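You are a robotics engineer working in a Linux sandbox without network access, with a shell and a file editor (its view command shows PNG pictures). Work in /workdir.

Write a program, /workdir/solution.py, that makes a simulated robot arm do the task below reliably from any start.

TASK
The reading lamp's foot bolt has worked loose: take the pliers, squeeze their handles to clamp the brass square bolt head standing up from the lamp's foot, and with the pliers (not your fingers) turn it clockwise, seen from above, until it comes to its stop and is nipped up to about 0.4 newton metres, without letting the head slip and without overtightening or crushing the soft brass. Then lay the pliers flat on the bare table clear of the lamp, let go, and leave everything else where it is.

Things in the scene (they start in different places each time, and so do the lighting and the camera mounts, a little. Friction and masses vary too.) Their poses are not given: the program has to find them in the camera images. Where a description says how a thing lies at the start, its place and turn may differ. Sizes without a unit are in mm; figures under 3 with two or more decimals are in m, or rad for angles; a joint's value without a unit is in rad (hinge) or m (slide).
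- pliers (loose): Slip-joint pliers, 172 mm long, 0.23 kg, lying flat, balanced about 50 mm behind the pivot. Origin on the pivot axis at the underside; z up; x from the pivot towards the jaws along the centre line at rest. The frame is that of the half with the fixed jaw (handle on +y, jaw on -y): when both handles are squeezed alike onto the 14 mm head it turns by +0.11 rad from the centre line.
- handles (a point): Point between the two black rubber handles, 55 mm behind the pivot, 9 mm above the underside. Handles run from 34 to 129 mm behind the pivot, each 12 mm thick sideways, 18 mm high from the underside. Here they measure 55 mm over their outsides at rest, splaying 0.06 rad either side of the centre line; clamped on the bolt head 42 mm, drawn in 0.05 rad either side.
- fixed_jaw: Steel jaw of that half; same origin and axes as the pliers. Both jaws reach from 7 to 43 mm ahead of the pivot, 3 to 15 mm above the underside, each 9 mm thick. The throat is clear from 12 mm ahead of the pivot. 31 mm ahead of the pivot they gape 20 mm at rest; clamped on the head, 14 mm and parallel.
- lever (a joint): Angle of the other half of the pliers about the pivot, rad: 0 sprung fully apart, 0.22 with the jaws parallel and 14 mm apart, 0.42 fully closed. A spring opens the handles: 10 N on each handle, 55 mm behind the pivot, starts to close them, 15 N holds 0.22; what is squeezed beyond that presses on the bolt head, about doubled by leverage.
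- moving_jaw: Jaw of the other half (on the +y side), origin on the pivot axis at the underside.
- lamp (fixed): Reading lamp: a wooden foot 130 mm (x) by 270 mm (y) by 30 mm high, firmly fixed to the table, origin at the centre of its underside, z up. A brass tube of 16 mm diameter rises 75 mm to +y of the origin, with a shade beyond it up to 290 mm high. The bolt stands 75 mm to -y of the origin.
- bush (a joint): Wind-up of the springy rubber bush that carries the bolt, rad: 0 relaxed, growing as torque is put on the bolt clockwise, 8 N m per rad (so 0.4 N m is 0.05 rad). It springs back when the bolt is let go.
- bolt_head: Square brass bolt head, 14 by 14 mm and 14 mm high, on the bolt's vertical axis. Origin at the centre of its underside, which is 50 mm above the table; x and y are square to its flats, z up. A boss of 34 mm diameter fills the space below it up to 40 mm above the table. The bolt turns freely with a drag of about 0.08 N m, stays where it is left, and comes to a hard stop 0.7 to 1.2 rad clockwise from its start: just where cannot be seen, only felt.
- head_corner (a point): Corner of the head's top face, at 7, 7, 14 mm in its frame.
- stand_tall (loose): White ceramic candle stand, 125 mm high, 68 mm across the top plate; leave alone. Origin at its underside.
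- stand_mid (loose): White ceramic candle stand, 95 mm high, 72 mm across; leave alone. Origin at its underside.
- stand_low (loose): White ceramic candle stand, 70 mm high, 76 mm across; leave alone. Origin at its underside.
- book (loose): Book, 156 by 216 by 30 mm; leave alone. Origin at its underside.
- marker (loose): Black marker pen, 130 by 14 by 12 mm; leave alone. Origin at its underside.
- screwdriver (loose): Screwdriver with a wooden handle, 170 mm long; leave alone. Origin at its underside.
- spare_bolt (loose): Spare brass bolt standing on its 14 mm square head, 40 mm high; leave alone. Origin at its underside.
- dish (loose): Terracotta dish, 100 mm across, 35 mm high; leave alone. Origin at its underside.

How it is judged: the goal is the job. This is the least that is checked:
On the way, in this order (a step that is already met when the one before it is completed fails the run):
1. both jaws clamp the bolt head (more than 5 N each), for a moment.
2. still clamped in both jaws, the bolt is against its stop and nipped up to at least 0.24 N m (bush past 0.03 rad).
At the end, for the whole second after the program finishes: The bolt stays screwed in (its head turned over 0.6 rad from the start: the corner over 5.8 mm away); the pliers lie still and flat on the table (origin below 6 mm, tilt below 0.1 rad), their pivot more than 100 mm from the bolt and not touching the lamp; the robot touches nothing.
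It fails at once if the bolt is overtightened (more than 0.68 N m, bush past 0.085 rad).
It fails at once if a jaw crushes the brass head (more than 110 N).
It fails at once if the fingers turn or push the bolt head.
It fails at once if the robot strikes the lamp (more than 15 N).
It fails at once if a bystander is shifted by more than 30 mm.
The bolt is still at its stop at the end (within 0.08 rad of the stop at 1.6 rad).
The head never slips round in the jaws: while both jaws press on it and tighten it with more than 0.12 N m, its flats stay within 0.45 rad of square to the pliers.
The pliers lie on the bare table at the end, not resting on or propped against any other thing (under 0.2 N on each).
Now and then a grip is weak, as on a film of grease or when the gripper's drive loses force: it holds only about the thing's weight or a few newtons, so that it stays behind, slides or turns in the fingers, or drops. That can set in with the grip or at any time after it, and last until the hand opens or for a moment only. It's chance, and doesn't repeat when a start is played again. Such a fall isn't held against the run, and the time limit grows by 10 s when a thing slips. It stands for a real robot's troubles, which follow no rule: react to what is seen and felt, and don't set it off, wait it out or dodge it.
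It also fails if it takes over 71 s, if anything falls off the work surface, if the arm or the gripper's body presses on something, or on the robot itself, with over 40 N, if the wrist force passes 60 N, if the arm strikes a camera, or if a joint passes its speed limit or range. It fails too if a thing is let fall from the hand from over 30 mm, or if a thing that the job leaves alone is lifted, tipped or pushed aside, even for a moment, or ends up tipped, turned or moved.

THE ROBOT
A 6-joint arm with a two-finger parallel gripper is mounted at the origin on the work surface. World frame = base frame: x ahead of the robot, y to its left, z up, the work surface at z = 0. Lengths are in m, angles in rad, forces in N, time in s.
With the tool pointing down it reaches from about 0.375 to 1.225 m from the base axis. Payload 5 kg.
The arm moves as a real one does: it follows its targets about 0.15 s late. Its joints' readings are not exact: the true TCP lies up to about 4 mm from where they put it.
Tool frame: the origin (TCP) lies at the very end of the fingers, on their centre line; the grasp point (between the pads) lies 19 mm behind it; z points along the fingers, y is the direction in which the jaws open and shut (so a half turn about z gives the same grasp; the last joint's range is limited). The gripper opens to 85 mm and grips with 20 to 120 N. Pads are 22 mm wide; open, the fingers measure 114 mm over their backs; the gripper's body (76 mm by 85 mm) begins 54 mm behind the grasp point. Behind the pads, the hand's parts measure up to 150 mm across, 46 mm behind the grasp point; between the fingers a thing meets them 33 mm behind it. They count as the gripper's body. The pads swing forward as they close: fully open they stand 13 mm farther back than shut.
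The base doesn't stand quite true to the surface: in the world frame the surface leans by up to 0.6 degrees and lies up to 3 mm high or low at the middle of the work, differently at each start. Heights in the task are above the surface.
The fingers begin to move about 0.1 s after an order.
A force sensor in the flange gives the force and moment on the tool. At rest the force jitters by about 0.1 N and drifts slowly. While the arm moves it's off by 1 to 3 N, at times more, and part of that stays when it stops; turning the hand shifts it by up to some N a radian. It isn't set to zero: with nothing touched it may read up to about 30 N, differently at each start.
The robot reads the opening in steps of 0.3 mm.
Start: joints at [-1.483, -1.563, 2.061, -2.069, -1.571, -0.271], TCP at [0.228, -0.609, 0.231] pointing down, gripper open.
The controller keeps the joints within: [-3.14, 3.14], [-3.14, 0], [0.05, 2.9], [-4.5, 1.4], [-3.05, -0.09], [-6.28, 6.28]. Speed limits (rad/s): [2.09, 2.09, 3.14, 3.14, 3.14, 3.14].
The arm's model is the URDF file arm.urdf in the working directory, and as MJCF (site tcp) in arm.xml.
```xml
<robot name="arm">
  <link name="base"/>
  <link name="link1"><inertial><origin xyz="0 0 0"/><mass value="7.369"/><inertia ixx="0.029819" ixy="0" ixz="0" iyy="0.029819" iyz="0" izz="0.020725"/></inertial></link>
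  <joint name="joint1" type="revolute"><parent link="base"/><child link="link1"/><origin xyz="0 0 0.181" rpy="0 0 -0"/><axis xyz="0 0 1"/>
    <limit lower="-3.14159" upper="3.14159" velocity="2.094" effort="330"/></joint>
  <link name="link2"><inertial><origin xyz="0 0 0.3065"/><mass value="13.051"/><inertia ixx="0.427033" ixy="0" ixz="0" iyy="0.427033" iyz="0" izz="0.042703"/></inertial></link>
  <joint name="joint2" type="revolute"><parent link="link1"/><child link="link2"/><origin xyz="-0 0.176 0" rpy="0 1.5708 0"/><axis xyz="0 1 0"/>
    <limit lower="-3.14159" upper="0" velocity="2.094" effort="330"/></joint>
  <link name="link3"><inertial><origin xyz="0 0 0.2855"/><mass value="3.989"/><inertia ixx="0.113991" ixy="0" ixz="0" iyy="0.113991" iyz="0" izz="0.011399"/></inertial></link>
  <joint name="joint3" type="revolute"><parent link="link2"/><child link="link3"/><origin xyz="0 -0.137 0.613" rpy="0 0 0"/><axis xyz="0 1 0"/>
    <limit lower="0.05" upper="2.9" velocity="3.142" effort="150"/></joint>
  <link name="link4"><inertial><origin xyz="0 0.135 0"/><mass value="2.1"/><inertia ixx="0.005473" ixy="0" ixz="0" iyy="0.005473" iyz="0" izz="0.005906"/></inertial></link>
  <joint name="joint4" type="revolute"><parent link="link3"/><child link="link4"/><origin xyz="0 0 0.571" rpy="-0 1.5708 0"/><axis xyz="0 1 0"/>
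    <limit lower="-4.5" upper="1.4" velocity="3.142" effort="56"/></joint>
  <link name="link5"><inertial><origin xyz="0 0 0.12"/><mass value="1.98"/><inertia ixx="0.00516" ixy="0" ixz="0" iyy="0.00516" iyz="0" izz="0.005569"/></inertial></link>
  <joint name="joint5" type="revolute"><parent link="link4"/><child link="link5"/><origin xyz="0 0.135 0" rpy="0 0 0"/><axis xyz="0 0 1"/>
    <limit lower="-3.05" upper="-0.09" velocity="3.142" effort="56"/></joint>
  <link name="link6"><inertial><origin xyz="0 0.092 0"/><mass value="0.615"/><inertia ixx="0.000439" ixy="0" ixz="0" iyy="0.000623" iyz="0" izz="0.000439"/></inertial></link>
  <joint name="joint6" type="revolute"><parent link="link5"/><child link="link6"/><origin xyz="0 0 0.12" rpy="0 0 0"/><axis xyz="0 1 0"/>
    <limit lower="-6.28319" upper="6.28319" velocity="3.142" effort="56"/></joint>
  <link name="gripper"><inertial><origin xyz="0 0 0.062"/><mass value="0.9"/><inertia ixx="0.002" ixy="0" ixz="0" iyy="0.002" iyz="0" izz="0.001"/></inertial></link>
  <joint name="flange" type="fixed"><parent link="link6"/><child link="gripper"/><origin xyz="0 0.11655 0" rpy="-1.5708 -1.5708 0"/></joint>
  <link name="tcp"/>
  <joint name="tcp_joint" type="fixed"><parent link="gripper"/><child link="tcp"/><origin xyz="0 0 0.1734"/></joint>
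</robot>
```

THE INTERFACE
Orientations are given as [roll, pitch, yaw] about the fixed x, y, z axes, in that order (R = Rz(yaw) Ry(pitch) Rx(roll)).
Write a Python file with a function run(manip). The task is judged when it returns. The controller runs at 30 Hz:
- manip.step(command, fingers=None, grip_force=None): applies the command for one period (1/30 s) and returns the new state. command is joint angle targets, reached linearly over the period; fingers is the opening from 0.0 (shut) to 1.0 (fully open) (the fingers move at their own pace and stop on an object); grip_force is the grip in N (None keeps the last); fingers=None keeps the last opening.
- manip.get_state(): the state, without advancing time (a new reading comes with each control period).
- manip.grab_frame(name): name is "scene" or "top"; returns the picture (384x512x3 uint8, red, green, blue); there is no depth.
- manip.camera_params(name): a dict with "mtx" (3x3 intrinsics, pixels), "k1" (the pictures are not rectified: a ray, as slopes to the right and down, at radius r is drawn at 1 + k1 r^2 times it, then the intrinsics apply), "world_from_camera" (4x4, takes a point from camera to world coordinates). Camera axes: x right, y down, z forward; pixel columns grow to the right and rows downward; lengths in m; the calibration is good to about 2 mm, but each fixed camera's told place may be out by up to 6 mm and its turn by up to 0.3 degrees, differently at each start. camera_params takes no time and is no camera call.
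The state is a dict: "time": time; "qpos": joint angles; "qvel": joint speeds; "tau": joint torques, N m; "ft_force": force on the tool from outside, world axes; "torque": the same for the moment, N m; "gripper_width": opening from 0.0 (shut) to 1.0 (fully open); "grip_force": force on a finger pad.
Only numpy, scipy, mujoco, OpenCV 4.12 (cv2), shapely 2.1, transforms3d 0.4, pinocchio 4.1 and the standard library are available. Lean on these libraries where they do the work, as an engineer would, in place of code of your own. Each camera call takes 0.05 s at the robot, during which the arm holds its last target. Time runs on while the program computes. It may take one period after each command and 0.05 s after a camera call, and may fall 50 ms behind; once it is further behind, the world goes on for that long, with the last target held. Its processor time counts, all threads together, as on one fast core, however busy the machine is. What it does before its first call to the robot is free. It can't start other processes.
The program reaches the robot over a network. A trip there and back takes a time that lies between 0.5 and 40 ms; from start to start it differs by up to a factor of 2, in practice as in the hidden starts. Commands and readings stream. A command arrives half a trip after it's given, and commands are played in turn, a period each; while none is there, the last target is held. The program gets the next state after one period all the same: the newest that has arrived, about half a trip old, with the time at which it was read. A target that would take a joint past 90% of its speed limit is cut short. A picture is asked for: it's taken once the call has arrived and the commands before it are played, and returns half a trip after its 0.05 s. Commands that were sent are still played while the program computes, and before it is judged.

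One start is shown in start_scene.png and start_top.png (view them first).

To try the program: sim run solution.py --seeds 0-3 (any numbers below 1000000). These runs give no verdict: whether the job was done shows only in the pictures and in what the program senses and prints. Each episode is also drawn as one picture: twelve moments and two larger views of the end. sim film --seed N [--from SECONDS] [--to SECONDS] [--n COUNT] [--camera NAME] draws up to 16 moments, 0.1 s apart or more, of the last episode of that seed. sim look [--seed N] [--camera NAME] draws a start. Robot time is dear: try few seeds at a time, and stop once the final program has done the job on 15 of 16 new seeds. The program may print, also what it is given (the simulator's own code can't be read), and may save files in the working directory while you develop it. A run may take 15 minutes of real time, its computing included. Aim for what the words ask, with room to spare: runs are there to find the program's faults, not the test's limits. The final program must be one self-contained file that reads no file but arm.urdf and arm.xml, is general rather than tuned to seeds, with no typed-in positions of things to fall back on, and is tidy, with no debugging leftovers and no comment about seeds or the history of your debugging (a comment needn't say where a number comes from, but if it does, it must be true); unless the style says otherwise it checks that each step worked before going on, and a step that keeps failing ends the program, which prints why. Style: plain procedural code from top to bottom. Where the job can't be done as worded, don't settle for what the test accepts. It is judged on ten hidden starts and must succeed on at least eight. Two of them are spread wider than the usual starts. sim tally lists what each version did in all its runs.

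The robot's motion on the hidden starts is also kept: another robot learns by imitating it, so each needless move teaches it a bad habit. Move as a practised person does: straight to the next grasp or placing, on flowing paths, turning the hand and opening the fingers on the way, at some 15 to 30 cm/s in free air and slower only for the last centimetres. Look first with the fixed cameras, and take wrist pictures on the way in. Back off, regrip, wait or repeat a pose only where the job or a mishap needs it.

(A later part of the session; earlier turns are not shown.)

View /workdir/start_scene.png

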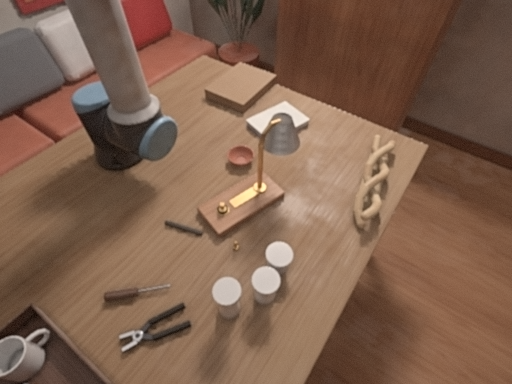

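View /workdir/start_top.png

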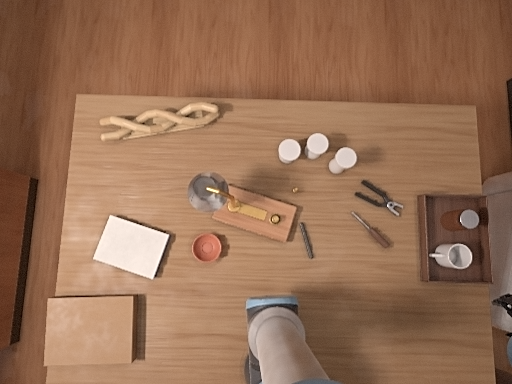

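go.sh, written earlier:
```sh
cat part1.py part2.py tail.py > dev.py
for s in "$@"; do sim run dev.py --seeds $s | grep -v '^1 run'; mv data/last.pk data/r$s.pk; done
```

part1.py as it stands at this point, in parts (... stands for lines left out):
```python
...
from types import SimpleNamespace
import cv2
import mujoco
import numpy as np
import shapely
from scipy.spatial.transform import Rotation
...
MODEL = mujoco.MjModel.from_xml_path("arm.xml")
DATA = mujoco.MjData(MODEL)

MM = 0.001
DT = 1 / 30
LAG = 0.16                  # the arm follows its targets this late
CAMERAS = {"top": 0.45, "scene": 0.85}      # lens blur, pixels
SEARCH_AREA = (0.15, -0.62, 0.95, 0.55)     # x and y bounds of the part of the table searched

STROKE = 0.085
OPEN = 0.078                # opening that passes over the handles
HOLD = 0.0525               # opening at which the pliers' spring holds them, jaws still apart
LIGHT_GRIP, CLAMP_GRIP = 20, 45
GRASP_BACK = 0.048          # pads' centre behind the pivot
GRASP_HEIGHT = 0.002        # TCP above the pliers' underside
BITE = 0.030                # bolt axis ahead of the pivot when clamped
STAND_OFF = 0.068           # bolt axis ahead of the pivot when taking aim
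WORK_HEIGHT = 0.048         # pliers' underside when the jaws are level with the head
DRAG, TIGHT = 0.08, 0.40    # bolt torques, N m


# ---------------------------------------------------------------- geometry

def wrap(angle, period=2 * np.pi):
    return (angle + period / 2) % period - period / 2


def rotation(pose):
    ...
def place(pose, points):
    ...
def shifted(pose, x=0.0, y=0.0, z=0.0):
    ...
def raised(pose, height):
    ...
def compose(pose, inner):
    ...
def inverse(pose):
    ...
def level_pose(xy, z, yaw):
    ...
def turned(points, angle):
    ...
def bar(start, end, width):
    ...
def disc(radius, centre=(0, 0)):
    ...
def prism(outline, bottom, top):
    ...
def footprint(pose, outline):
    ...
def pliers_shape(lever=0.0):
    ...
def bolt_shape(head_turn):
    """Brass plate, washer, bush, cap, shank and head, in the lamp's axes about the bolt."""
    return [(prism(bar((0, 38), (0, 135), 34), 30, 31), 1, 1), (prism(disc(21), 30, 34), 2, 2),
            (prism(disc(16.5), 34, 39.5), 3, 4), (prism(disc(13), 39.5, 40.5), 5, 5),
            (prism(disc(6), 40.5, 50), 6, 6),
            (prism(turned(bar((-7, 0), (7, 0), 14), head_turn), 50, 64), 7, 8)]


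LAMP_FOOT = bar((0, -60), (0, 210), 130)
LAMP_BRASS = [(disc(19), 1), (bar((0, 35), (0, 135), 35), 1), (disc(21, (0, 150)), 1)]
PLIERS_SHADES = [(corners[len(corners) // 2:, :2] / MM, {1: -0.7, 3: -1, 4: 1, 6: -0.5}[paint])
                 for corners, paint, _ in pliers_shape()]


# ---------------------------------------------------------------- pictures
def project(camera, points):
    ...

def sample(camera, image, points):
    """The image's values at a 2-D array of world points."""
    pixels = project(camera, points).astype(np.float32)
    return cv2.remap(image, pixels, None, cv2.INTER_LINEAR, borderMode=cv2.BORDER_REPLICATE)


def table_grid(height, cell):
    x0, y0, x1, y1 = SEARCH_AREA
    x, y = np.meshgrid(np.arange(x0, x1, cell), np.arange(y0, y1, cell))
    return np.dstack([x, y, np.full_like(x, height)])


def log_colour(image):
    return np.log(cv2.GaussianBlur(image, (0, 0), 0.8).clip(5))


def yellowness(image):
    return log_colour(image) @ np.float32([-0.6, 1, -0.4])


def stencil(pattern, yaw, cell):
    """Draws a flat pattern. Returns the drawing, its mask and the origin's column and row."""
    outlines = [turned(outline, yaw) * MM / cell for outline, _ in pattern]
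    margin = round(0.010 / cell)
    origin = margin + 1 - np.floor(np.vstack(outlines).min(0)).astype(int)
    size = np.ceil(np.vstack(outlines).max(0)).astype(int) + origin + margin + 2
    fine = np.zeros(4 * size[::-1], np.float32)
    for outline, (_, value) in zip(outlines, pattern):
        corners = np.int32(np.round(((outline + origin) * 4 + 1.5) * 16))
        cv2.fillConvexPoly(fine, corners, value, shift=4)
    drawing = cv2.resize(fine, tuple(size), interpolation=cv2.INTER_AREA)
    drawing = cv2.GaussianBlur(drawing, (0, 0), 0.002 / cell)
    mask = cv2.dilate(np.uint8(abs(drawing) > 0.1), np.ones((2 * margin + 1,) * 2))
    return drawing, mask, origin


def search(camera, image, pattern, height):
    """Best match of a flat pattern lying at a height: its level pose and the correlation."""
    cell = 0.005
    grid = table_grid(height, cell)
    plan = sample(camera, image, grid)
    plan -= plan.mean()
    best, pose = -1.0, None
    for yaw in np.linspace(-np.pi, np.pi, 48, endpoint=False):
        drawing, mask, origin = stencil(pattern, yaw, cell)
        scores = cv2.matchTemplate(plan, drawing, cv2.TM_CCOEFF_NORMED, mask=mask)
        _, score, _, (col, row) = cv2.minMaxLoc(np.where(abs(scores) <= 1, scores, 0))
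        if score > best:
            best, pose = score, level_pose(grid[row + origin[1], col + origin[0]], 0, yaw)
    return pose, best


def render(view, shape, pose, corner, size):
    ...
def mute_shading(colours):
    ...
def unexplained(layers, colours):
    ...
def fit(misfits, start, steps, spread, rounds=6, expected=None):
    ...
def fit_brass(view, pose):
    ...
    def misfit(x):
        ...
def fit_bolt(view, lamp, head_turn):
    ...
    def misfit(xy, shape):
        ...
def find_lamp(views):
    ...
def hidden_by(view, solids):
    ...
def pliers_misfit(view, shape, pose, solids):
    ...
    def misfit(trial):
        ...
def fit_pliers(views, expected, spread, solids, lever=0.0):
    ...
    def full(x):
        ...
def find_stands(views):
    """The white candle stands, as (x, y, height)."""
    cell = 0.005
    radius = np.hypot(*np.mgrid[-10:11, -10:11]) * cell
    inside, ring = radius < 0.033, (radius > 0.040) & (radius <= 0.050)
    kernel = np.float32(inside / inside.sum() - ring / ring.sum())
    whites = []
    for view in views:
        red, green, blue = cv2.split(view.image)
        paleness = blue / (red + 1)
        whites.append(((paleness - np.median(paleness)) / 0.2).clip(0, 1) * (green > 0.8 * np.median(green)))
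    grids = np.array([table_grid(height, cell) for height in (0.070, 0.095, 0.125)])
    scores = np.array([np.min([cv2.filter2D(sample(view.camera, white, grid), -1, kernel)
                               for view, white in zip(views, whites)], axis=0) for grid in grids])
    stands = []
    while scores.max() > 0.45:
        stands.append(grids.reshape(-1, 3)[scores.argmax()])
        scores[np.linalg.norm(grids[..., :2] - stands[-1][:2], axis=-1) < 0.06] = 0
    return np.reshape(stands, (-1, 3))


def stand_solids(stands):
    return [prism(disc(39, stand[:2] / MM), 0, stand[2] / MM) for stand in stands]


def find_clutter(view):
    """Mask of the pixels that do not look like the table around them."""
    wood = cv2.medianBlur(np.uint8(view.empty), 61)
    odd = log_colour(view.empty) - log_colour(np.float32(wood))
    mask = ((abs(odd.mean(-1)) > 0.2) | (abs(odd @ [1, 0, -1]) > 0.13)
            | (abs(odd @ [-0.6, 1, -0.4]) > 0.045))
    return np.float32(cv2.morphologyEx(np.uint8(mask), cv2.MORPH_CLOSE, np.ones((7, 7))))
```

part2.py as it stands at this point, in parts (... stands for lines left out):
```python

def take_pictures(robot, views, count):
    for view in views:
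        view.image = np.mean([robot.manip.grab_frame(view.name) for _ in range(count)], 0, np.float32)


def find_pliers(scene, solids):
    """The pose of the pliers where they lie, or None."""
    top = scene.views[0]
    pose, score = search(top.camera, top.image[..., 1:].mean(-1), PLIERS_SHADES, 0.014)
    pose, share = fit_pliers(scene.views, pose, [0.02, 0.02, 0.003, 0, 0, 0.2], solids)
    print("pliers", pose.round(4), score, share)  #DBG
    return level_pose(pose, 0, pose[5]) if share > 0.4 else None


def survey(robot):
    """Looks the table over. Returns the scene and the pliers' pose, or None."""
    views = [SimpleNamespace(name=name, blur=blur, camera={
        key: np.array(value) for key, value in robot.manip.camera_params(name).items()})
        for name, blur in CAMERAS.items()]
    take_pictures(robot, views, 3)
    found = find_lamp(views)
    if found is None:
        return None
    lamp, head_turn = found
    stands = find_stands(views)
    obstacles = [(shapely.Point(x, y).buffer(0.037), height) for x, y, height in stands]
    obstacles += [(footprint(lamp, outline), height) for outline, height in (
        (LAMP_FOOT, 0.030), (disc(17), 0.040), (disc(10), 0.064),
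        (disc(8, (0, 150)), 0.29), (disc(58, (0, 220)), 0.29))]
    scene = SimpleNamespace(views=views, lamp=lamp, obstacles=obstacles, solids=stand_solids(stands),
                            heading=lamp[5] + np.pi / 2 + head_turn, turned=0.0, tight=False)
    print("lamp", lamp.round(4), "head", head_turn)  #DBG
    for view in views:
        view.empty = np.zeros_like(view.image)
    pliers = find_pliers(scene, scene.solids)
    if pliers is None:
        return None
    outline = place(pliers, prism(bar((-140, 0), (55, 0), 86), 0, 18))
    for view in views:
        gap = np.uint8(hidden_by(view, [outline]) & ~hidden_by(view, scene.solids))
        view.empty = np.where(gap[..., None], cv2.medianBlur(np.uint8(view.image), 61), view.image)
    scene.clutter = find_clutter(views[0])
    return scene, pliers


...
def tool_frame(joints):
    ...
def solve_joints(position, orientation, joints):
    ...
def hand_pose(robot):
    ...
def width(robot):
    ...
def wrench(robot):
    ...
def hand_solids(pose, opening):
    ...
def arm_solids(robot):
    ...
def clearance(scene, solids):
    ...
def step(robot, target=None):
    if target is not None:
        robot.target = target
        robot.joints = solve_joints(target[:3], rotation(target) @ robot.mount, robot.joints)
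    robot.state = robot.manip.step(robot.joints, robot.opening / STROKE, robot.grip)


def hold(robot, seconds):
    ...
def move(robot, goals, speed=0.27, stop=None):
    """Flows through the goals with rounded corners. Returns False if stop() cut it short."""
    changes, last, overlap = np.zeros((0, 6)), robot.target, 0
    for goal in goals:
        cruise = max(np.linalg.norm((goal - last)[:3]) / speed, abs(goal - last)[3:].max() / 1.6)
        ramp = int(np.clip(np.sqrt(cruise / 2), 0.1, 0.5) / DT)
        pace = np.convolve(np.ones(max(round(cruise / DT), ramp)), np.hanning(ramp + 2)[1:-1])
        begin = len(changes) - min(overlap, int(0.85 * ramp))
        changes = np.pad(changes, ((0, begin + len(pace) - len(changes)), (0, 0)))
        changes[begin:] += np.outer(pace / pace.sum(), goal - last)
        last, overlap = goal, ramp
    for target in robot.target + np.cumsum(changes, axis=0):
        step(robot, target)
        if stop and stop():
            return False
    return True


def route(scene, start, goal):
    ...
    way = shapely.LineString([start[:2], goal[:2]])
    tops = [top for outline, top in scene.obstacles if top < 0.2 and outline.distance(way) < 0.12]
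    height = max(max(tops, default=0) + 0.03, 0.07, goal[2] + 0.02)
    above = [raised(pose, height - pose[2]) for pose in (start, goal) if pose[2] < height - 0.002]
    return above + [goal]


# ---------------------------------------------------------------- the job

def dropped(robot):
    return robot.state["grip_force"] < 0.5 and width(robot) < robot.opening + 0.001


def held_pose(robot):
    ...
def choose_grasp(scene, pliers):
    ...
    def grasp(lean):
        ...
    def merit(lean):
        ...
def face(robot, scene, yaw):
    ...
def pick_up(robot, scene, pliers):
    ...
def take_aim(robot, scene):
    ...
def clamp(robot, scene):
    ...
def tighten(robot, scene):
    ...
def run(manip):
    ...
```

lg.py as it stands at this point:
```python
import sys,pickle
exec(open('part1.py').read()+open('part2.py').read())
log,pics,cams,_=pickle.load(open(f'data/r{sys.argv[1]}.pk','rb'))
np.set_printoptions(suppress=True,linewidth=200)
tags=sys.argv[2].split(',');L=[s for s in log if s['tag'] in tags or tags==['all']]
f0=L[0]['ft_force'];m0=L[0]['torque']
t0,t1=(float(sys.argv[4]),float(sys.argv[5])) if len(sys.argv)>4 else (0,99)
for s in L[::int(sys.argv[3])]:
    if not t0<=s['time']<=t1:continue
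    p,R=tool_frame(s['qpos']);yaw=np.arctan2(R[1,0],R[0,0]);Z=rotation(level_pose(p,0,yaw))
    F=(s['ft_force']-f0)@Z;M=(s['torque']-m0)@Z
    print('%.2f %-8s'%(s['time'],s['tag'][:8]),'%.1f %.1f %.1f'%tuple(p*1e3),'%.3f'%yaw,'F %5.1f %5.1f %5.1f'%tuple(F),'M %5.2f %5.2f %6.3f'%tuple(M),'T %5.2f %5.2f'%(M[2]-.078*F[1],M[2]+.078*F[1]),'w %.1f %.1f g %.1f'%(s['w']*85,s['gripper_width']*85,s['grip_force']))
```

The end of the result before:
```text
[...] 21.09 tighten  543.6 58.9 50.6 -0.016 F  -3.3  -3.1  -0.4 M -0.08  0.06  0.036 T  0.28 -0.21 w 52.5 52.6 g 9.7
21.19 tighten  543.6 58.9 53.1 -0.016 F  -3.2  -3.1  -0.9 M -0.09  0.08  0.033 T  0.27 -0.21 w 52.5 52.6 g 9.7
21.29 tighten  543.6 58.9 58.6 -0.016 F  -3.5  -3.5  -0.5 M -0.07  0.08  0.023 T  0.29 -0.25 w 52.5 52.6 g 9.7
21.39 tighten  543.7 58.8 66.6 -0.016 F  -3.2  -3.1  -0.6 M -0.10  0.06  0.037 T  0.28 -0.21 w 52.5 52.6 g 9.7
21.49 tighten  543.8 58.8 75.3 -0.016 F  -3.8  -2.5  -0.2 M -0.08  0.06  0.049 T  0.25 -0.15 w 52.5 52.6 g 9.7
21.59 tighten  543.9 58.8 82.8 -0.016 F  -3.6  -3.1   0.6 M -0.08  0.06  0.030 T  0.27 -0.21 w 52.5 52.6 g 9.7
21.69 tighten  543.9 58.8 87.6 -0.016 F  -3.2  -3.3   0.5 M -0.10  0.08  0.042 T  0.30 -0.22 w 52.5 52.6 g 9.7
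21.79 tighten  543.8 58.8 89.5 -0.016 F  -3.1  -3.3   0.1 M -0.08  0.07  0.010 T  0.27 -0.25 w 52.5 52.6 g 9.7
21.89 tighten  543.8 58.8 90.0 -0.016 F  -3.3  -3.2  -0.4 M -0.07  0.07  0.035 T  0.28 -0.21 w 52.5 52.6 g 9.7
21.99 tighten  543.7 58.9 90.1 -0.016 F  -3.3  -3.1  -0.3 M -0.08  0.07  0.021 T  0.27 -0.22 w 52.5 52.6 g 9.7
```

```bash
cd /workdir; python3 - <<'E'
s=open('part1.py').read()
s=s[:s.index("def find_clutter")]+'''def map_room(view, lamp):
    """For each cell of the table grid, the distance to the nearest thing that is not bare table."""
    wood = cv2.medianBlur(np.uint8(view.empty), 61)
    odd = log_colour(view.empty) - log_colour(np.float32(wood))
    things = ((abs(odd.mean(-1)) > 0.2) | (abs(odd @ [1, 0, -1]) > 0.13)
              | (abs(odd @ YELLOW) > 0.045))
    things = cv2.morphologyEx(np.uint8(things), cv2.MORPH_CLOSE, np.ones((7, 7)))
    grid = table_grid(0)
    bare = sample(view.camera, np.float32(things), grid) < 0.3
    bare &= ~shapely.contains_xy(footprint(lamp, LAMP_FOOT), grid[..., 0], grid[..., 1])
    return cv2.distanceTransform(np.pad(np.uint8(bare), 1), cv2.DIST_L2, 5)[1:-1, 1:-1] * CELL


def room_at(scene, points):
    cells = np.round((points[..., :2] - SEARCH_AREA[:2]) / CELL).astype(int)
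    cells = cells.clip(0, np.array(scene.room.shape[::-1]) - 1)
    return scene.room[cells[..., 1], cells[..., 0]]

'''
s=s.replace("    cell = 0.005\n    grid = table_grid(height, cell)","    grid = table_grid(height)").replace("stencil(pattern, yaw, cell)\n        scores","stencil(pattern, yaw, CELL)\n        scores")
s=s.replace("def table_grid(height, cell)","def table_grid(height)").replace("np.arange(x0, x1, cell), np.arange(y0, y1, cell)","np.arange(x0, x1, CELL), np.arange(y0, y1, CELL)")
s=s.replace("    cell = 0.005\n    radius = np.hypot(*np.mgrid[-10:11, -10:11]) * cell","    radius = np.hypot(*np.mgrid[-10:11, -10:11]) * CELL").replace("table_grid(height, cell)","table_grid(height)")
s=s.replace("np.float32([-0.6, 1, -0.4])\n","YELLOW\n")
s=s.replace("the table searched\n","the table searched\nCELL = 0.005                # spacing of the grid laid over it\nYELLOW = np.float32([-0.6, 1, -0.4])        # log-colour weights that tell brass from wood\n")
s=s.replace("OPEN = 0.078                # opening that passes over the handles","NARROW = 0.076              # opening for cramped places\nMOMENT_HEIGHT = 0.29        # the sensor's moments are about a point this far above the TCP")
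s=s.replace("LAMP_FOOT =","PLIERS_OUTLINE = bar((-130, 0), (44, 0), 64)\nLAMP_FOOT =")
open('part1.py','w').write(s)

s=open('part2.py').read()
a=s.index("def find_pliers");b=s.index("def survey")
s=s[:a]+'''def find_pliers(scene, solids, fallen=False):
    """The pose of the pliers where they lie, or None. Fallen pliers may be propped on something."""
    top = scene.views[0]
    contrast = (top.image - top.empty)[..., 1:].mean(-1)
    if fallen:
        contrast *= np.where(hidden_by(top, solids), np.float32(0.1), np.float32(1))
    rough, _ = search(top.camera, contrast, PLIERS_SHADES, 0.014)
    pose, share = fit_pliers(scene.views, rough, [0.02, 0.02, 0.003, 0, 0, 0.2], solids)
    print("pliers", pose.round(4), _, share)  #DBG
    if fallen and room_around(scene, rough) < 0.01:
        ray = top.camera["world_from_camera"][:3, 3] - rough[:3]
        guesses = [rough + np.r_[ray * height / ray[2], 0, pitch, 0] for height, pitch in
                   ((0, 0), (0.03, 0), (0.025, -0.2), (0.04, -0.32), (0.012, 0.28))]
        fits = [fit_pliers(scene.views, guess, [0.02, 0.02, 0.01, 0.15, 0.1, 0.2], solids)
                for guess in guesses]
        pose, share = max(fits, key=lambda result: result[1])
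        print("propped", pose.round(4), share)  #DBG
    if share < 0.4:
        return None
    return level_pose(pose, 0, pose[5]) if pose[2] < 0.007 and abs(pose[3:5]).max() < 0.08 else pose


'''+s[b:]
s=s.replace("scene.clutter = find_clutter(views[0])","scene.room = map_room(views[0], lamp)")
s=s.replace("head_turn, turned=0.0, tight=False)","head_turn,\n                            bolt=lamp[:2].copy(), turned=0.0, tight=False)")
s=s.replace("def take_pictures",'''def room_around(scene, pliers):
    return room_at(scene, place(pliers, PLIERS_SPOTS)).min()


def take_pictures''')
s=s.replace('''    robot.state = robot.manip.step(robot.joints, robot.opening / STROKE, robot.grip)
''','''    robot.state = robot.manip.step(robot.joints, robot.opening / STROKE, robot.grip)
    robot.recent = robot.recent[-7:] + [robot.state]
''')
s=s[:s.index("# ---------------------------------------------------------------- the job")]+'''# ---------------------------------------------------------------- touch

def bumped(robot):
    return np.linalg.norm(robot.state["ft_force"] - robot.recent[0]["ft_force"]) > 12


def dropped(robot):
    return all(state["grip_force"] < 0.3 and state["gripper_width"] * STROKE < HOLD + 0.001
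               for state in robot.recent[-3:])


def held_well(robot):
    return robot.state["grip_force"] > 6 and width(robot) < HOLD + 0.0015


def bolt_load(robot, unloaded):
    """The force on the jaws, and the torque with which they turn the bolt clockwise.

    The level force is worked out from the moments, which drift far less than the forces.
    """
    hand, load = hand_pose(robot), wrench(robot) - unloaded
    arm = bite_point(robot, hand) - place(hand, [0, 0, MOMENT_HEIGHT])
    force = np.r_[(arm[:2] * load[2] + [load[4], -load[3]]) / arm[2], load[2]]
    return force, load[5] - np.cross(arm, force)[2]


def bite_point(robot, hand):
    return place(hand, place(inverse(robot.grasp), [BITE, 0, 0.009]))


def turn_and_yield(robot, angle, force):
    """Turns the hand clockwise about the bite for one period, giving way to the force on it."""
    target = robot.target - [0, 0, 0, 0, 0, angle]
    axes = rotation(level_pose((0, 0), 0, target[5]))
    give = axes @ (force @ axes * [0.0002, 0.0004, 0.0001]).clip(-0.005, 0.005)
    target[:3] += bite_point(robot, robot.target) - bite_point(robot, target) + give * DT
    step(robot, target)


# ---------------------------------------------------------------- choices

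def choose_grasp(scene, pliers):
    """The hand's pose in the pliers' frame, and its opening.

    Upright at the balance point and wide open, unless something is in the way of that.
    """
    options = [(0.005 * abs(lean) + 0.2 * back + 0.2 * (STROKE - opening), lean, back, opening)
               for lean in (0, -0.15, 0.15, -0.3, 0.3, -0.45, 0.45)
               for back in ((0, 0.01, 0.02, 0.035, 0.05) if pliers[2] else (0,))
               for opening in (STROKE, NARROW)]
    best, least = None, np.inf
    for cost, lean, back, opening in sorted(options):
        if cost >= least:
            break
        grasp = np.array([-GRASP_BACK - back - 0.008 * lean, 0, GRASP_HEIGHT + 0.009 * abs(lean), 0, lean, 0])
        solids = hand_solids(compose(pliers, grasp), opening)
        cost += max(0, 0.014 - clearance(scene, solids))
        cost += 0.5 * max(0, 0.01 - room_at(scene, np.vstack(solids[:2])).min())
        if cost < least:
            best, least = (grasp, opening), cost
    return best


def choose_side(robot, scene, yaw):
    """Picks the side of the hand that is to face the jaws. Returns the yaw, unwound to suit."""
    turn = wrap(yaw - robot.target[5], np.pi)
    wrist_at_bolt = robot.joints[5] - robot.joints[0] - turn - wrap(scene.heading - yaw)
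    if not -5.3 < wrist_at_bolt < 3.6:
        turn += np.pi * np.sign(wrist_at_bolt)
    if abs(wrap(yaw - robot.target[5] - turn)) > 1:
        robot.mount = robot.mount @ np.diag([-1, -1, 1])
        robot.target = compose(robot.target, level_pose((0, 0), 0, np.pi))
    return robot.target[5] + turn


def choose_spot(scene, hand):
    """The nearest pose on bare table with room for the pliers and for the hand."""
    spots = table_grid(0)[::2, ::2, :2].reshape(-1, 2)
    reach, way = np.linalg.norm(spots, axis=1), np.linalg.norm(spots - hand[:2], axis=1)
    fine = (reach > 0.42) & (reach < 0.72) & (room_at(scene, spots) > 0.04)
    for outline, height in scene.obstacles:
        if height > 0.05:
            fine &= ~shapely.contains_xy(outline.buffer(0.095), *spots.T)
    spots, way = spots[fine], way[fine]
    body = np.vstack([PLIERS_SPOTS[:, :2] + [GRASP_BACK, 0], bar((0, -50), (0, 50), 22) * MM])
    best, least = None, np.inf
    for turn in np.linspace(-0.9, 1.5, 9):
        yaw = hand[5] + turn
        pivots = spots + turned([GRASP_BACK, 0], yaw)
        room = room_at(scene, spots[:, None] + turned(body, yaw)).min(1)
        room = np.minimum(room, np.linalg.norm(pivots - scene.bolt, axis=1) - 0.11)
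        costs = way + 0.08 * abs(turn) + 20 * np.maximum(0, 0.03 - room)
        if costs.min() < least:
            best, least = level_pose(pivots[costs.argmin()], 0, yaw), costs.min()
    return best


def at_bolt(robot, scene, gap):
    """The hand's pose with the pliers square to the head and their pivot a gap short of it."""
    heading = robot.target[5] + wrap(scene.heading - robot.target[5])
    return compose(shifted(level_pose(scene.bolt, WORK_HEIGHT, heading), -gap), robot.grasp)


# ---------------------------------------------------------------- the steps
# Each returns None when it worked, or else what went wrong.

MISSED = "the jaws missed the bolt head"


def pick_up(robot, scene, pliers):
    robot.grasp, robot.opening = choose_grasp(scene, pliers)
    print("grasp", robot.grasp, robot.opening)  #DBG
    goal = compose(np.r_[pliers[:5], choose_side(robot, scene, pliers[5])], robot.grasp)
    goal = raised(goal, max(0, 0.005 - np.vstack(hand_solids(goal, HOLD))[:, 2].min()))
    if not move(robot, route(scene, robot.target, goal), stop=bumped):
        move(robot, [raised(hand_pose(robot), 0.02)])
        return "the hand met something on its way to the pliers"
    for count in range(50):
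        if count <= 5:
            unloaded = wrench(robot)
        robot.opening = max(HOLD, robot.opening - (0.07 if robot.opening > 0.064 else 0.025) * DT)
        pressed = wrench(robot)[2] - unloaded[2] > 8      # the pads swing down as they close
        step(robot, raised(robot.target, 0.0004) if pressed else None)
        if width(robot) < HOLD + 0.0007:
            break
    return None if held_well(robot) else "the fingers did not get a firm hold of the pliers"


def take_aim(robot, scene):
    """Carries the pliers to just short of the head, and measures how they sit in the hand."""
    goal = at_bolt(robot, scene, STAND_OFF)
    near = np.linalg.norm(goal - robot.target) < 0.02
    if not move(robot, [goal] if near else route(scene, robot.target, goal), stop=dropped):
        return "the pliers slipped out of the fingers"
    hold(robot, LAG)
    take_pictures(robot, scene.views, 1)
    hand = hand_pose(robot)
    expected = compose(hand, inverse(robot.grasp))
    seen, share = fit_pliers(scene.views, expected, [0.01, 0.01, 0.002, 0, 0.02, 0.02],
                             scene.solids + arm_solids(robot), lever=0.05)
    print("seen", compose(inverse(expected), seen).round(4), share)  #DBG
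    if share < 0.35 or abs(seen[4]) > 0.12 or abs(seen[2] - expected[2]) > 0.008 or not held_well(robot):
        return "the pliers shifted in the fingers"
    robot.grasp = compose(inverse(seen), hand)
    return None


def slide_on(robot, scene, unloaded):
    def blocked(robot):
        return np.linalg.norm(bolt_load(robot, unloaded)[0]) > 7

    if move(robot, [at_bolt(robot, scene, 0.057), at_bolt(robot, scene, BITE)], 0.04, blocked):
        return None
    side = np.sign(bolt_load(robot, unloaded)[1])       # tells which jaw met the head
    scene.bolt += turned([0, 0.0025 * side], scene.heading)
    return MISSED


def squeeze(robot, unloaded):
    g0 = robot.target  #DBG
    for moment in np.arange(0, 1.2, DT):
        robot.opening = np.interp(moment, [0, 0.8], [HOLD, 0.033])
        robot.grip = np.interp(moment, [0.6, 1.0], [LIGHT_GRIP, CLAMP_GRIP])
        turn_and_yield(robot, 0, bolt_load(robot, unloaded)[0])
    print("shift", compose(inverse(g0), robot.target).round(4)[:3], width(robot), robot.state["grip_force"])  #DBG
    if width(robot) < 0.036:
        return MISSED
    return None if robot.state["grip_force"] > 0.7 * CLAMP_GRIP else "the squeeze stayed weak"


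def tighten(robot, scene, unloaded):
    """Turns until the torque is reached, never ordering more turn than the stop could take up."""
    start, heading, before = hand_pose(robot)[5], scene.heading, scene.turned
    angles, torques, seated, speed = [], [], width(robot), 0.0
    while scene.turned < 1.75 and len(angles) * DT < 12:
        force, torque = bolt_load(robot, unloaded)
        angle = start - hand_pose(robot)[5]
        scene.heading, scene.turned = heading - angle, before + angle
        seated = min(seated, width(robot))
        if robot.state["grip_force"] < 0.6 * CLAMP_GRIP or not 0.036 < width(robot) < seated + 0.003:
            return "the clamp gave way"
        angles.append(angle)
        torques.append(torque)
        free = np.array(torques)[abs(angle - 0.22 - np.array(angles)) < 0.08]     # only drag there
        drift = np.clip(np.median(free) - DRAG, -0.12, 0.12) if angle > 0.3 else 0
        torque = np.mean(torques[-3:]) - drift
        if np.mean(torques[-6:]) - drift > TIGHT - 0.02:
            print("turned", angle, "end", wrap(scene.heading - scene.lamp[5] - np.pi / 2), "drift", drift, width(robot))  #DBG
            if scene.turned < 0.4:
                return "the bolt jammed short of its stop"
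            scene.tight = True
            print(f"Bolt turned {scene.turned:.2f} rad and nipped up to {torque:.2f} N m.")
            return None
        allowed = (TIGHT - torque) / STOP_STIFFNESS - (start - angle - robot.target[5])
        speed = np.clip(10 * allowed, -0.05, min(speed + 1.5 * DT, 0.3))
        turn_and_yield(robot, speed * DT, force)
    return "the bolt did not come to its stop"


def work_bolt(robot, scene):
    """Slides the jaws onto the head, clamps and tightens it, and eases the jaws open again."""
    unloaded = hold(robot, 0.13)
    fault = slide_on(robot, scene, unloaded)
    if fault:
        return fault
    fault = squeeze(robot, unloaded) or tighten(robot, scene, unloaded)
    robot.grip = LIGHT_GRIP
    for robot.opening in np.linspace(min(width(robot), HOLD), HOLD, 10):
        step(robot)
    return fault


def lay_down(robot, scene, first):
    """Takes the pliers by way of the first goals to bare table, and lowers them until they touch."""
    start = first[-1] if first else robot.target
    spot = choose_spot(scene, start)
    goal = compose(spot, robot.grasp)
    goals = first + route(scene, start, raised(goal, 0.004))
    if not move(robot, goals, stop=lambda robot: dropped(robot) or (robot.target[2] < 0.04 and bumped(robot))):
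        step(robot, hand_pose(robot))
        return compose(robot.target, inverse(robot.grasp))
    lifts = []
    while robot.target[2] > goal[2] - 0.005 and not bumped(robot):
        step(robot, raised(robot.target, -0.0045 * DT))
        lifts.append(wrench(robot)[2])
        if len(lifts) > 5 and lifts[-1] > np.median(lifts[4:]) + 1.8:
            break
    step(robot, raised(robot.target, hand_pose(robot)[2] - robot.target[2]))
    print("touch", robot.target[2] - goal[2], spot.round(3))  #DBG
    return spot


def let_go(robot):
    robot.opening = max(robot.opening, 0.068)
    for _ in range(30):
        step(robot)
        if width(robot) > 0.064:
            break


def look_again(robot, scene):
    """Draws the arm back out of the cameras' way, and finds the pliers."""
    for distance in (0.22, 0.5):
        way = robot.home[:2] - robot.target[:2]
        lifted = level_pose(robot.target, max(robot.target[2], 0.16), robot.target[5])
        move(robot, [lifted, lifted + np.r_[way * distance / max(np.linalg.norm(way), distance), 0.04, 0, 0, 0]])
        hold(robot, LAG)
        take_pictures(robot, scene.views, 2)
        pliers = find_pliers(scene, scene.solids + arm_solids(robot), fallen=True)
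        if pliers is not None:
            return pliers
    return None


def check_laid(robot, scene, spot):
    """Lifts the hand off the pliers. Returns their pose if they are seen lying at the spot."""
    move(robot, [raised(robot.target, 0.08)])
    hold(robot, LAG)
    take_pictures(robot, scene.views, 1)
    seen, share = fit_pliers(scene.views, spot, [0.01, 0.01, 0.002, 0, 0, 0.1], scene.solids + arm_solids(robot))
    print("laid", compose(inverse(spot), seen).round(4), share, room_around(scene, seen))  #DBG
    return level_pose(seen, 0, seen[5]) if share > 0.4 and seen[2] < 0.007 else None


def run(manip):
    state = manip.get_state()
    robot = SimpleNamespace(manip=manip, state=state, recent=[state], joints=np.array(state["qpos"]),
                            target=np.zeros(6), mount=np.diag([1.0, -1.0, -1.0]),
                            opening=STROKE, grip=LIGHT_GRIP, grasp=None)
    robot.target = robot.home = hand_pose(robot)
    found = survey(robot)
    if found is None:
        print("Stopped: could not find the lamp and the pliers in the pictures.")
        return
    scene, pliers = found

    for _ in range(4):
        fault = pick_up(robot, scene, pliers)
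        carrying, withdraw = not fault, []
        if carrying and not scene.tight:
            for _ in range(3):
                withdraw = []
                fault = take_aim(robot, scene)
                if fault:
                    break
                fault = work_bolt(robot, scene)
                withdraw = [at_bolt(robot, scene, STAND_OFF)]
                if fault != MISSED:
                    break
                print(f"Mishap: {fault}.")
                move(robot, withdraw, 0.1)
        if fault:
            print(f"Mishap: {fault}.")

        spot = lay_down(robot, scene, withdraw) if carrying and not dropped(robot) else None
        let_go(robot)
        pliers = check_laid(robot, scene, spot) if spot is not None and spot[2] < 0.01 else None
        if pliers is None:
            pliers = look_again(robot, scene)
        if pliers is None:
            print("Stopped: lost sight of the pliers.")
            return
        if scene.tight:
            if not pliers[2] and room_around(scene, pliers) > 0.005 and np.linalg.norm(pliers[:2] - scene.bolt) > 0.115:
                print("Done: the pliers lie flat on the bare table.")
                return
            fault = "the pliers do not lie flat and clear of the other things"
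    print(f"Stopped after repeated tries: {fault}.")
'''
open('part2.py','w').write(s)
s=open('part1.py').read()
s=s.replace("PLIERS_OUTLINE = bar((-130, 0), (44, 0), 64)\n","PLIERS_SPOTS = MM * np.array([[x, side * np.interp(x, [-129, -34, 0], [32, 26, 19]), 0]\n                              for x in np.linspace(-129, 43, 12) for side in (-1, 0, 1)])\n")
s=s.replace("# bolt torques, N m\n","# bolt torques, N m\nSTOP_STIFFNESS = 4.2        # of bush, pliers and grip together, N m per rad\n")
open('part1.py','w').write(s)
E
bash go.sh 0 6 1
```

```text
seed 0: stopped at 1.30 s: the program stopped with an error, or used up its computing time (1.3 s, 0.85 s of it while the program computed)
  peaks (forces smoothed over 0.04 s; joint_speed as a share of its limit): {'wrist_N': 0.04, 'joint_speed': 0.0}
  printed:
    Traceback (most recent call last):
      File "/workdir/dev.py", line 919, in run
        try:_run(W())
            ~~~~^^^^^
      File "/workdir/dev.py", line 874, in run
        fault = pick_up(robot, scene, pliers)
      File "/workdir/dev.py", line 711, in pick_up
        if not move(robot, route(scene, robot.target, goal), stop=bumped):
               ~~~~^^^^^^^^^^^^^^^^^^^^^^^^^^^^^^^^^^^^^^^^^^^^^^^^^^^^^^
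      File "/workdir/dev.py", line 583, in move
        if stop and stop():
                    ~~~~^^
    TypeError: bumped() missing 1 required positional argument: 'robot'
    lamp [ 0.6175  0.0442  0.      0.      0.     -0.7677] head -1.175304140361606
    pliers [ 0.5272 -0.2848 -0.0061  0.      0.     -0.1366] 0.7391829490661621 0.7618383063220916
    grasp [-0.048  0.     0.002  0.     0.     0.   ] 0.085
seed 0 drawn, picture: /workdir/pics/film_18_0.png
seed 6: stopped at 1.31 s: the program stopped with an error, or used up its computing time (1.31 s, 0.83 s of it while the program computed)
  peaks (forces smoothed over 0.04 s; joint_speed as a share of its limit): {'wrist_N': 0.03, 'joint_speed': 0.0}
  printed:
    Traceback (most recent call last):
      File "/workdir/dev.py", line 919, in run
        try:_run(W())
            ~~~~^^^^^
      File "/workdir/dev.py", line 874, in run
        fault = pick_up(robot, scene, pliers)
      File "/workdir/dev.py", line 711, in pick_up
        if not move(robot, route(scene, robot.target, goal), stop=bumped):
               ~~~~^^^^^^^^^^^^^^^^^^^^^^^^^^^^^^^^^^^^^^^^^^^^^^^^^^^^^^
      File "/workdir/dev.py", line 583, in move
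        if stop and stop():
                    ~~~~^^
    TypeError: bumped() missing 1 required positional argument: 'robot'
    lamp [ 0.6448 -0.0045  0.      0.      0.     -0.4222] head -0.3136435338101539
    pliers [ 6.4130e-01 -3.2920e-01 -1.2000e-03  0.0000e+00  0.0000e+00 -1.6983e+00] 0.7935644388198853 0.7979738476363262
    grasp [-0.0516   0.       0.00605  0.       0.45     0.     ] 0.076
seed 6 drawn, picture: /workdir/pics/film_19_6.png
seed 1: stopped at 1.29 s: the program stopped with an error, or used up its computing time (1.29 s, 0.86 s of it while the program computed)
  peaks (forces smoothed over 0.04 s; joint_speed as a share of its limit): {'wrist_N': 0.04, 'joint_speed': 0.0}
  printed:
    Traceback (most recent call last):
      File "/workdir/dev.py", line 919, in run
        try:_run(W())
            ~~~~^^^^^
      File "/workdir/dev.py", line 874, in run
        fault = pick_up(robot, scene, pliers)
      File "/workdir/dev.py", line 711, in pick_up
        if not move(robot, route(scene, robot.target, goal), stop=bumped):
               ~~~~^^^^^^^^^^^^^^^^^^^^^^^^^^^^^^^^^^^^^^^^^^^^^^^^^^^^^^
      File "/workdir/dev.py", line 583, in move
        if stop and stop():
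                    ~~~~^^
    TypeError: bumped() missing 1 required positional argument: 'robot'
    lamp [0.5732 0.2489 0.     0.     0.     0.7575] head -0.5687013121595278
    pliers [ 3.964e-01 -1.988e-01 -4.000e-04  0.000e+00  0.000e+00 -1.843e+00] 0.732646107673645 0.7009071434654548
    grasp [-0.048  0.     0.002  0.     0.     0.   ] 0.085
seed 1 drawn, picture: /workdir/pics/film_20_1.png
```

```bash
cd /workdir; sed -i 's/if stop and stop():/if stop and stop(robot):/; s/False if stop() cut/False if stop(robot) cut/' part2.py; bash go.sh 0
```

```text
seed 0: ran (18.46 s, 1.12 s of it while the program computed)
  peaks (forces smoothed over 0.04 s; joint_speed as a share of its limit): {'wrist_N': 14.69, 'joint_speed': 0.34}
  printed:
    lamp [ 0.6175  0.0442  0.      0.      0.     -0.7677] head -1.175304140361606
    pliers [ 0.5272 -0.2848 -0.0061  0.      0.     -0.1366] 0.7391829490661621 0.7618383063220916
    grasp [-0.048  0.     0.002  0.     0.     0.   ] 0.085
    seen [ 0.0039  0.0006  0.0014  0.     -0.0172 -0.0082] 0.8555162349463057
    shift [-0.0003 -0.0017  0.0001] 0.039691217798594844 45.3659110609442
    turned 0.8022553419435331 end -1.977559482305139 drift -0.014105683079648879 0.039691217798594844
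    Bolt turned 0.80 rad and nipped up to 0.39 N m.
    touch 0.0037892971113684185 [ 0.545  0.182  0.     0.     0.    -1.466]
    laid [-0.0049 -0.0017  0.0027  0.      0.     -0.0082] 0.8090035586636077 0.037953496
    Done: the pliers lie flat on the bare table.
seed 0 drawn, picture: /workdir/pics/film_21_0.png
```

View /workdir/pics/film_21_0.png

```bash
cd /workdir; sed -i "s/'T %5.2f %5.2f'%(M\[2\]-.078\*F\[1\],M\[2\]+.078\*F\[1\])/'T %5.2f %5.2f'%(M[2]-.285*M[0],M[2]+.285*M[0])/" lg.py; python3 lg.py 0 work_bolt,slide_on,squeeze,tighten,lay_down,let_go 3; bash go.sh 6 1
```

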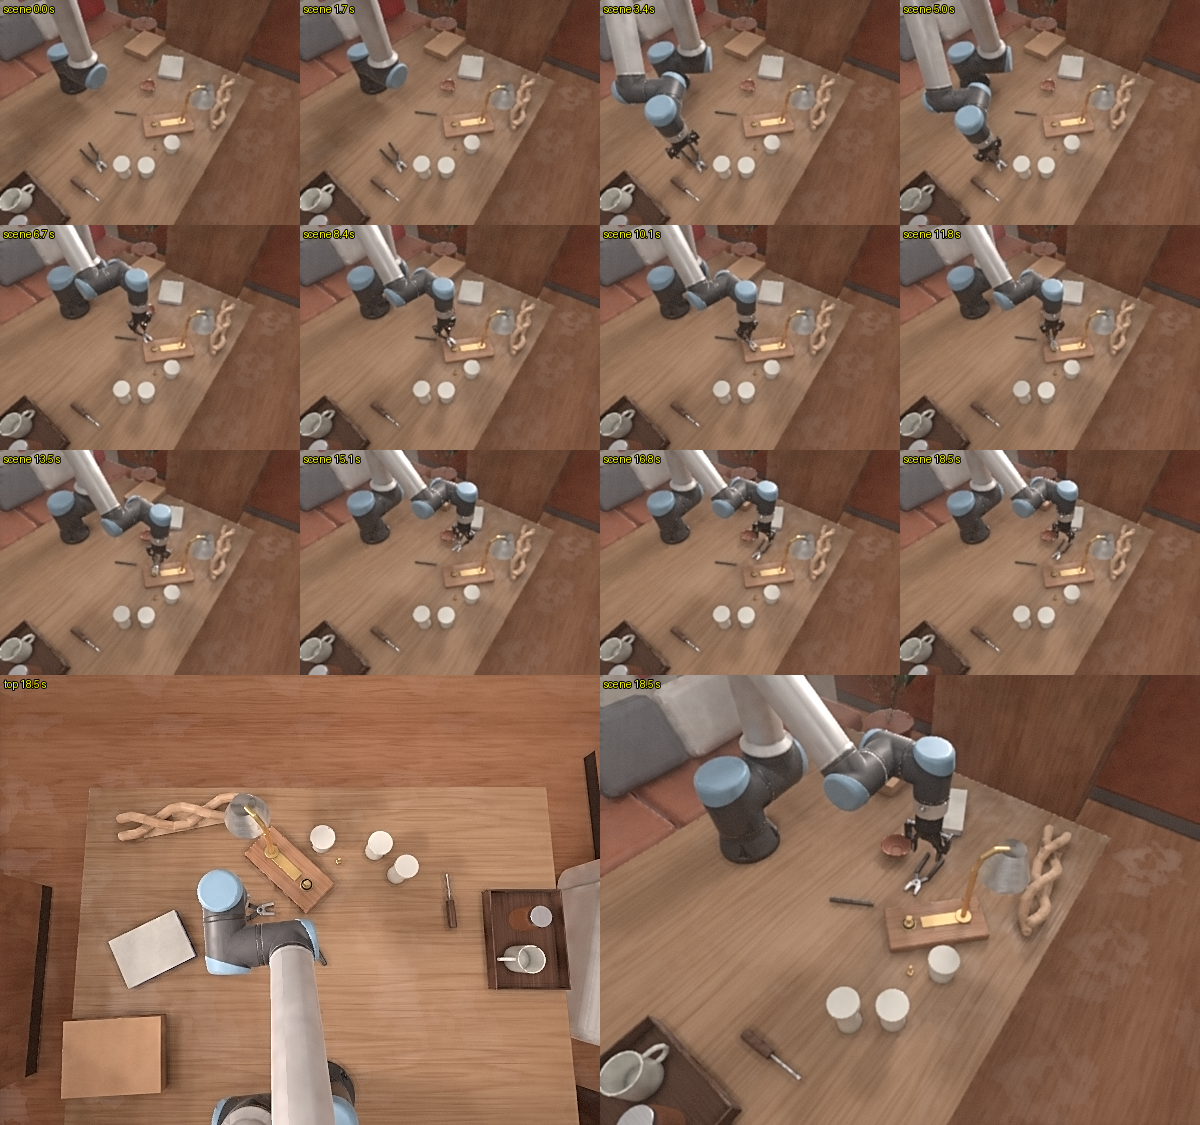

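```text
7.58 work_bol 509.3 86.5 49.9 -0.372 F   0.0   0.0   0.0 M  0.00  0.00  0.000 T  0.00  0.00 w 52.5 52.6 g 9.5
7.67 work_bol 509.3 86.5 49.9 -0.372 F  -0.0  -0.0   0.0 M  0.00  0.01  0.001 T -0.00  0.00 w 52.5 52.6 g 9.5
7.78 slide_on 509.3 86.5 49.9 -0.372 F   0.0   0.0  -0.0 M -0.00  0.02  0.014 T  0.01  0.01 w 52.5 52.6 g 9.5
7.88 slide_on 509.4 86.3 49.8 -0.372 F  -0.1   0.2  -0.0 M -0.01  0.03  0.004 T  0.01  0.00 w 52.5 52.6 g 9.5
7.97 slide_on 510.1 86.0 49.8 -0.371 F  -0.6  -0.3  -0.1 M -0.00  0.06 -0.008 T -0.01 -0.01 w 52.5 52.6 g 9.5
8.07 slide_on 511.7 85.1 49.7 -0.369 F  -0.5   0.7  -0.1 M  0.02  0.03  0.012 T  0.01  0.02 w 52.5 52.6 g 9.5
8.18 slide_on 513.7 84.0 49.5 -0.367 F  -0.8   0.2   0.0 M -0.01  0.00  0.002 T  0.00  0.00 w 52.5 52.6 g 9.5
8.28 slide_on 515.8 83.0 49.5 -0.365 F  -0.7   0.0   0.1 M -0.00 -0.00  0.015 T  0.02  0.01 w 52.5 52.6 g 9.5
8.38 slide_on 518.2 82.0 49.4 -0.364 F  -0.8  -0.5  -0.2 M -0.01  0.00  0.005 T  0.01  0.00 w 52.5 52.6 g 9.5
8.47 slide_on 521.2 80.7 49.4 -0.364 F  -0.8  -0.2   0.1 M -0.01 -0.01  0.008 T  0.01  0.01 w 52.5 52.6 g 9.5
8.57 slide_on 524.7 79.4 49.4 -0.364 F  -0.7  -0.1  -0.4 M -0.01 -0.01 -0.001 T  0.00 -0.00 w 52.5 52.6 g 9.5
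8.68 slide_on 528.5 77.9 49.4 -0.364 F  -0.6  -0.3  -0.3 M -0.02 -0.02  0.001 T  0.01 -0.00 w 52.5 52.6 g 9.5
8.78 slide_on 532.2 76.4 49.4 -0.364 F   0.1   0.2  -0.2 M -0.03 -0.04  0.011 T  0.02  0.00 w 52.5 52.6 g 9.5
8.88 slide_on 535.7 75.1 49.4 -0.364 F  -0.7  -0.0  -0.5 M  0.00 -0.03  0.018 T  0.02  0.02 w 52.5 52.6 g 9.5
8.97 slide_on 538.4 74.0 49.4 -0.364 F  -0.3  -0.8   0.2 M -0.01 -0.05 -0.005 T -0.00 -0.01 w 52.5 52.6 g 9.5
9.07 slide_on 539.9 73.4 49.4 -0.364 F  -0.7  -0.6  -0.0 M -0.03 -0.06  0.006 T  0.01 -0.00 w 52.5 52.6 g 9.5
13.61 work_bol 585.9 118.9 49.7 -1.168 F   1.6   5.2   0.8 M  0.03 -0.32  0.409 T  0.40  0.42 w 42.5 39.7 g 46.3
13.71 work_bol 586.0 118.9 49.7 -1.168 F   2.7   6.8   0.2 M  0.54 -0.49  0.272 T  0.12  0.43 w 46.8 42.2 g 25.0
13.81 work_bol 586.0 119.0 49.6 -1.168 F   0.7   5.4   0.2 M  0.13  0.03  0.030 T -0.01  0.07 w 51.1 46.3 g 13.8
13.91 lay_down 585.9 119.0 49.6 -1.168 F   0.9   5.7   0.4 M  0.14 -0.01  0.055 T  0.01  0.10 w 52.5 50.6 g 10.5
14.01 lay_down 585.7 119.4 49.6 -1.168 F   1.1   5.9   0.2 M  0.18 -0.04  0.029 T -0.02  0.08 w 52.5 52.6 g 9.6
14.11 lay_down 584.1 123.2 49.6 -1.168 F   2.0   6.3   0.4 M  0.19 -0.14  0.034 T -0.02  0.09 w 52.5 52.6 g 9.6
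14.21 lay_down 580.0 132.5 49.5 -1.168 F   1.4   6.6  -0.0 M  0.19 -0.02  0.021 T -0.03  0.08 w 52.5 52.6 g 9.6
14.31 lay_down 574.9 143.6 49.9 -1.167 F  -0.2   6.3  -0.6 M  0.19  0.18  0.028 T -0.03  0.08 w 52.5 52.6 g 9.6
14.41 lay_down 571.4 151.0 54.5 -1.166 F   0.5   6.6  -1.7 M  0.17  0.21  0.040 T -0.01  0.09 w 52.5 52.6 g 9.6
14.51 lay_down 570.3 153.6 66.1 -1.167 F   0.6   6.3  -0.1 M  0.16  0.06  0.044 T -0.00  0.09 w 52.5 52.6 g 9.6
14.61 lay_down 569.7 156.1 80.3 -1.174 F   2.4   6.4   0.8 M  0.19 -0.13  0.044 T -0.01  0.10 w 52.5 52.6 g 9.6
14.71 lay_down 566.8 164.3 89.7 -1.204 F   2.5   6.3   1.1 M  0.18 -0.20  0.038 T -0.01  0.09 w 52.5 52.6 g 9.6
14.81 lay_down 560.4 180.0 92.9 -1.262 F   1.1   7.6   1.4 M  0.21 -0.04  0.042 T -0.02  0.10 w 52.5 52.6 g 9.6
14.91 lay_down 552.5 199.7 93.4 -1.333 F   1.0   6.5  -0.5 M  0.18  0.13  0.029 T -0.02  0.08 w 52.5 52.6 g 9.6
15.01 lay_down 545.3 217.5 90.8 -1.398 F  -0.6   7.3   1.0 M  0.17  0.33  0.022 T -0.03  0.07 w 52.5 52.6 g 9.6
15.11 lay_down 541.1 228.4 81.4 -1.437 F  -1.6   7.7   2.2 M  0.17  0.31  0.048 T -0.00  0.10 w 52.5 52.6 g 9.6
15.21 lay_down 539.5 232.4 64.5 -1.452 F  -0.3   8.0   1.2 M  0.22  0.20  0.050 T -0.01  0.11 w 52.5 52.6 g 9.6
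15.31 lay_down 538.9 233.4 44.0 -1.456 F  -0.3   7.9  -0.5 M  0.25  0.13  0.057 T -0.01  0.13 w 52.5 52.6 g 9.6
15.41 lay_down 538.6 233.6 24.9 -1.458 F   0.2   8.4  -0.3 M  0.22  0.15  0.063 T -0.00  0.13 w 52.5 52.6 g 9.6
15.51 lay_down 538.2 233.6 12.4 -1.458 F   0.0   8.4  -1.3 M  0.24  0.13  0.042 T -0.03  0.11 w 52.5 52.6 g 9.6
15.61 lay_down 538.2 233.6 7.1 -1.458 F  -0.1   8.9  -0.3 M  0.24  0.12  0.064 T -0.00  0.13 w 52.5 52.6 g 9.6
15.71 lay_down 538.4 233.7 5.5 -1.458 F  -1.9   8.0   3.9 M -0.08  0.52  0.075 T  0.10  0.05 w 52.5 52.6 g 9.2
15.81 let_go   538.5 233.7 5.1 -1.458 F   0.6   0.0  19.4 M -2.42  0.06  0.137 T  0.83 -0.55 w 68.0 52.6 g 10.6
15.91 let_go   538.5 233.7 5.2 -1.458 F  -0.0   8.6   0.0 M  0.23  0.00  0.053 T -0.01  0.12 w 68.0 53.8 g 9.6
16.01 let_go   538.6 233.7 5.3 -1.458 F  -0.6   8.7   2.8 M  0.24  0.16  0.043 T -0.02  0.11 w 68.0 67.2 g 0.0
seed 6: ran (23.62 s, 1.04 s of it while the program computed)
  peaks (forces smoothed over 0.04 s; joint_speed as a share of its limit): {'wrist_N': 9.38, 'joint_speed': 0.39}
  printed:
    lamp [ 0.6448 -0.0045  0.      0.      0.     -0.4222] head -0.3136435338101539
    pliers [ 6.4130e-01 -3.2920e-01 -1.2000e-03  0.0000e+00  0.0000e+00 -1.6983e+00] 0.7935644388198853 0.7979738476363262
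    grasp [-0.0516   0.       0.00605  0.       0.45     0.     ] 0.076
    seen [ 0.0022  0.0028 -0.0043 -0.     -0.0222  0.0026] 0.800537822499203
    shift [-0.0001 -0.001   0.    ] 0.04070245901639344 45.516041396185756
    turned 1.2797867621569854 end -1.5934302959671394 drift -0.12 0.04070245901639344
    Bolt turned 1.28 rad and nipped up to 0.39 N m.
    touch -0.004174140205765205 [ 0.573 -0.151  0.     0.     0.    -0.447]
    laid [-0.     -0.0021  0.0049  0.      0.      0.0304] 0.7879687076405337 0.039953496
    Done: the pliers lie flat on the bare table.
seed 6 drawn, picture: /workdir/pics/film_22_6.png
seed 1: ran (20.67 s, 1.01 s of it while the program computed)
  peaks (forces smoothed over 0.04 s; joint_speed as a share of its limit): {'wrist_N': 20.21, 'joint_speed': 0.66}
  printed:
    lamp [0.5732 0.2489 0.     0.     0.     0.7575] head -0.5687013121595278
    pliers [ 3.964e-01 -1.988e-01 -4.000e-04  0.000e+00  0.000e+00 -1.843e+00] 0.732646107673645 0.7009071434654548
    grasp [-0.048  0.     0.002  0.     0.     0.   ] 0.085
    seen [ 0.0112  0.0021 -0.0009 -0.      0.0202 -0.0036] 0.7823051841012656
    shift [-0.0003  0.0022 -0.    ] 0.0394384074941452 45.19765209406614
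    turned 1.0519413560946482 end -1.6206426682541764 drift 0.10165341299657206 0.0394384074941452
    Bolt turned 1.05 rad and nipped up to 0.40 N m.
    touch 0.0007414527572090004 [ 0.636  0.121  0.     0.     0.    -5.572]
    laid [-0.005   0.0001  0.0021  0.      0.     -0.0162] 0.864480235832807 0.0389845
    Done: the pliers lie flat on the bare table.
seed 1 drawn, picture: /workdir/pics/film_23_1.png
```

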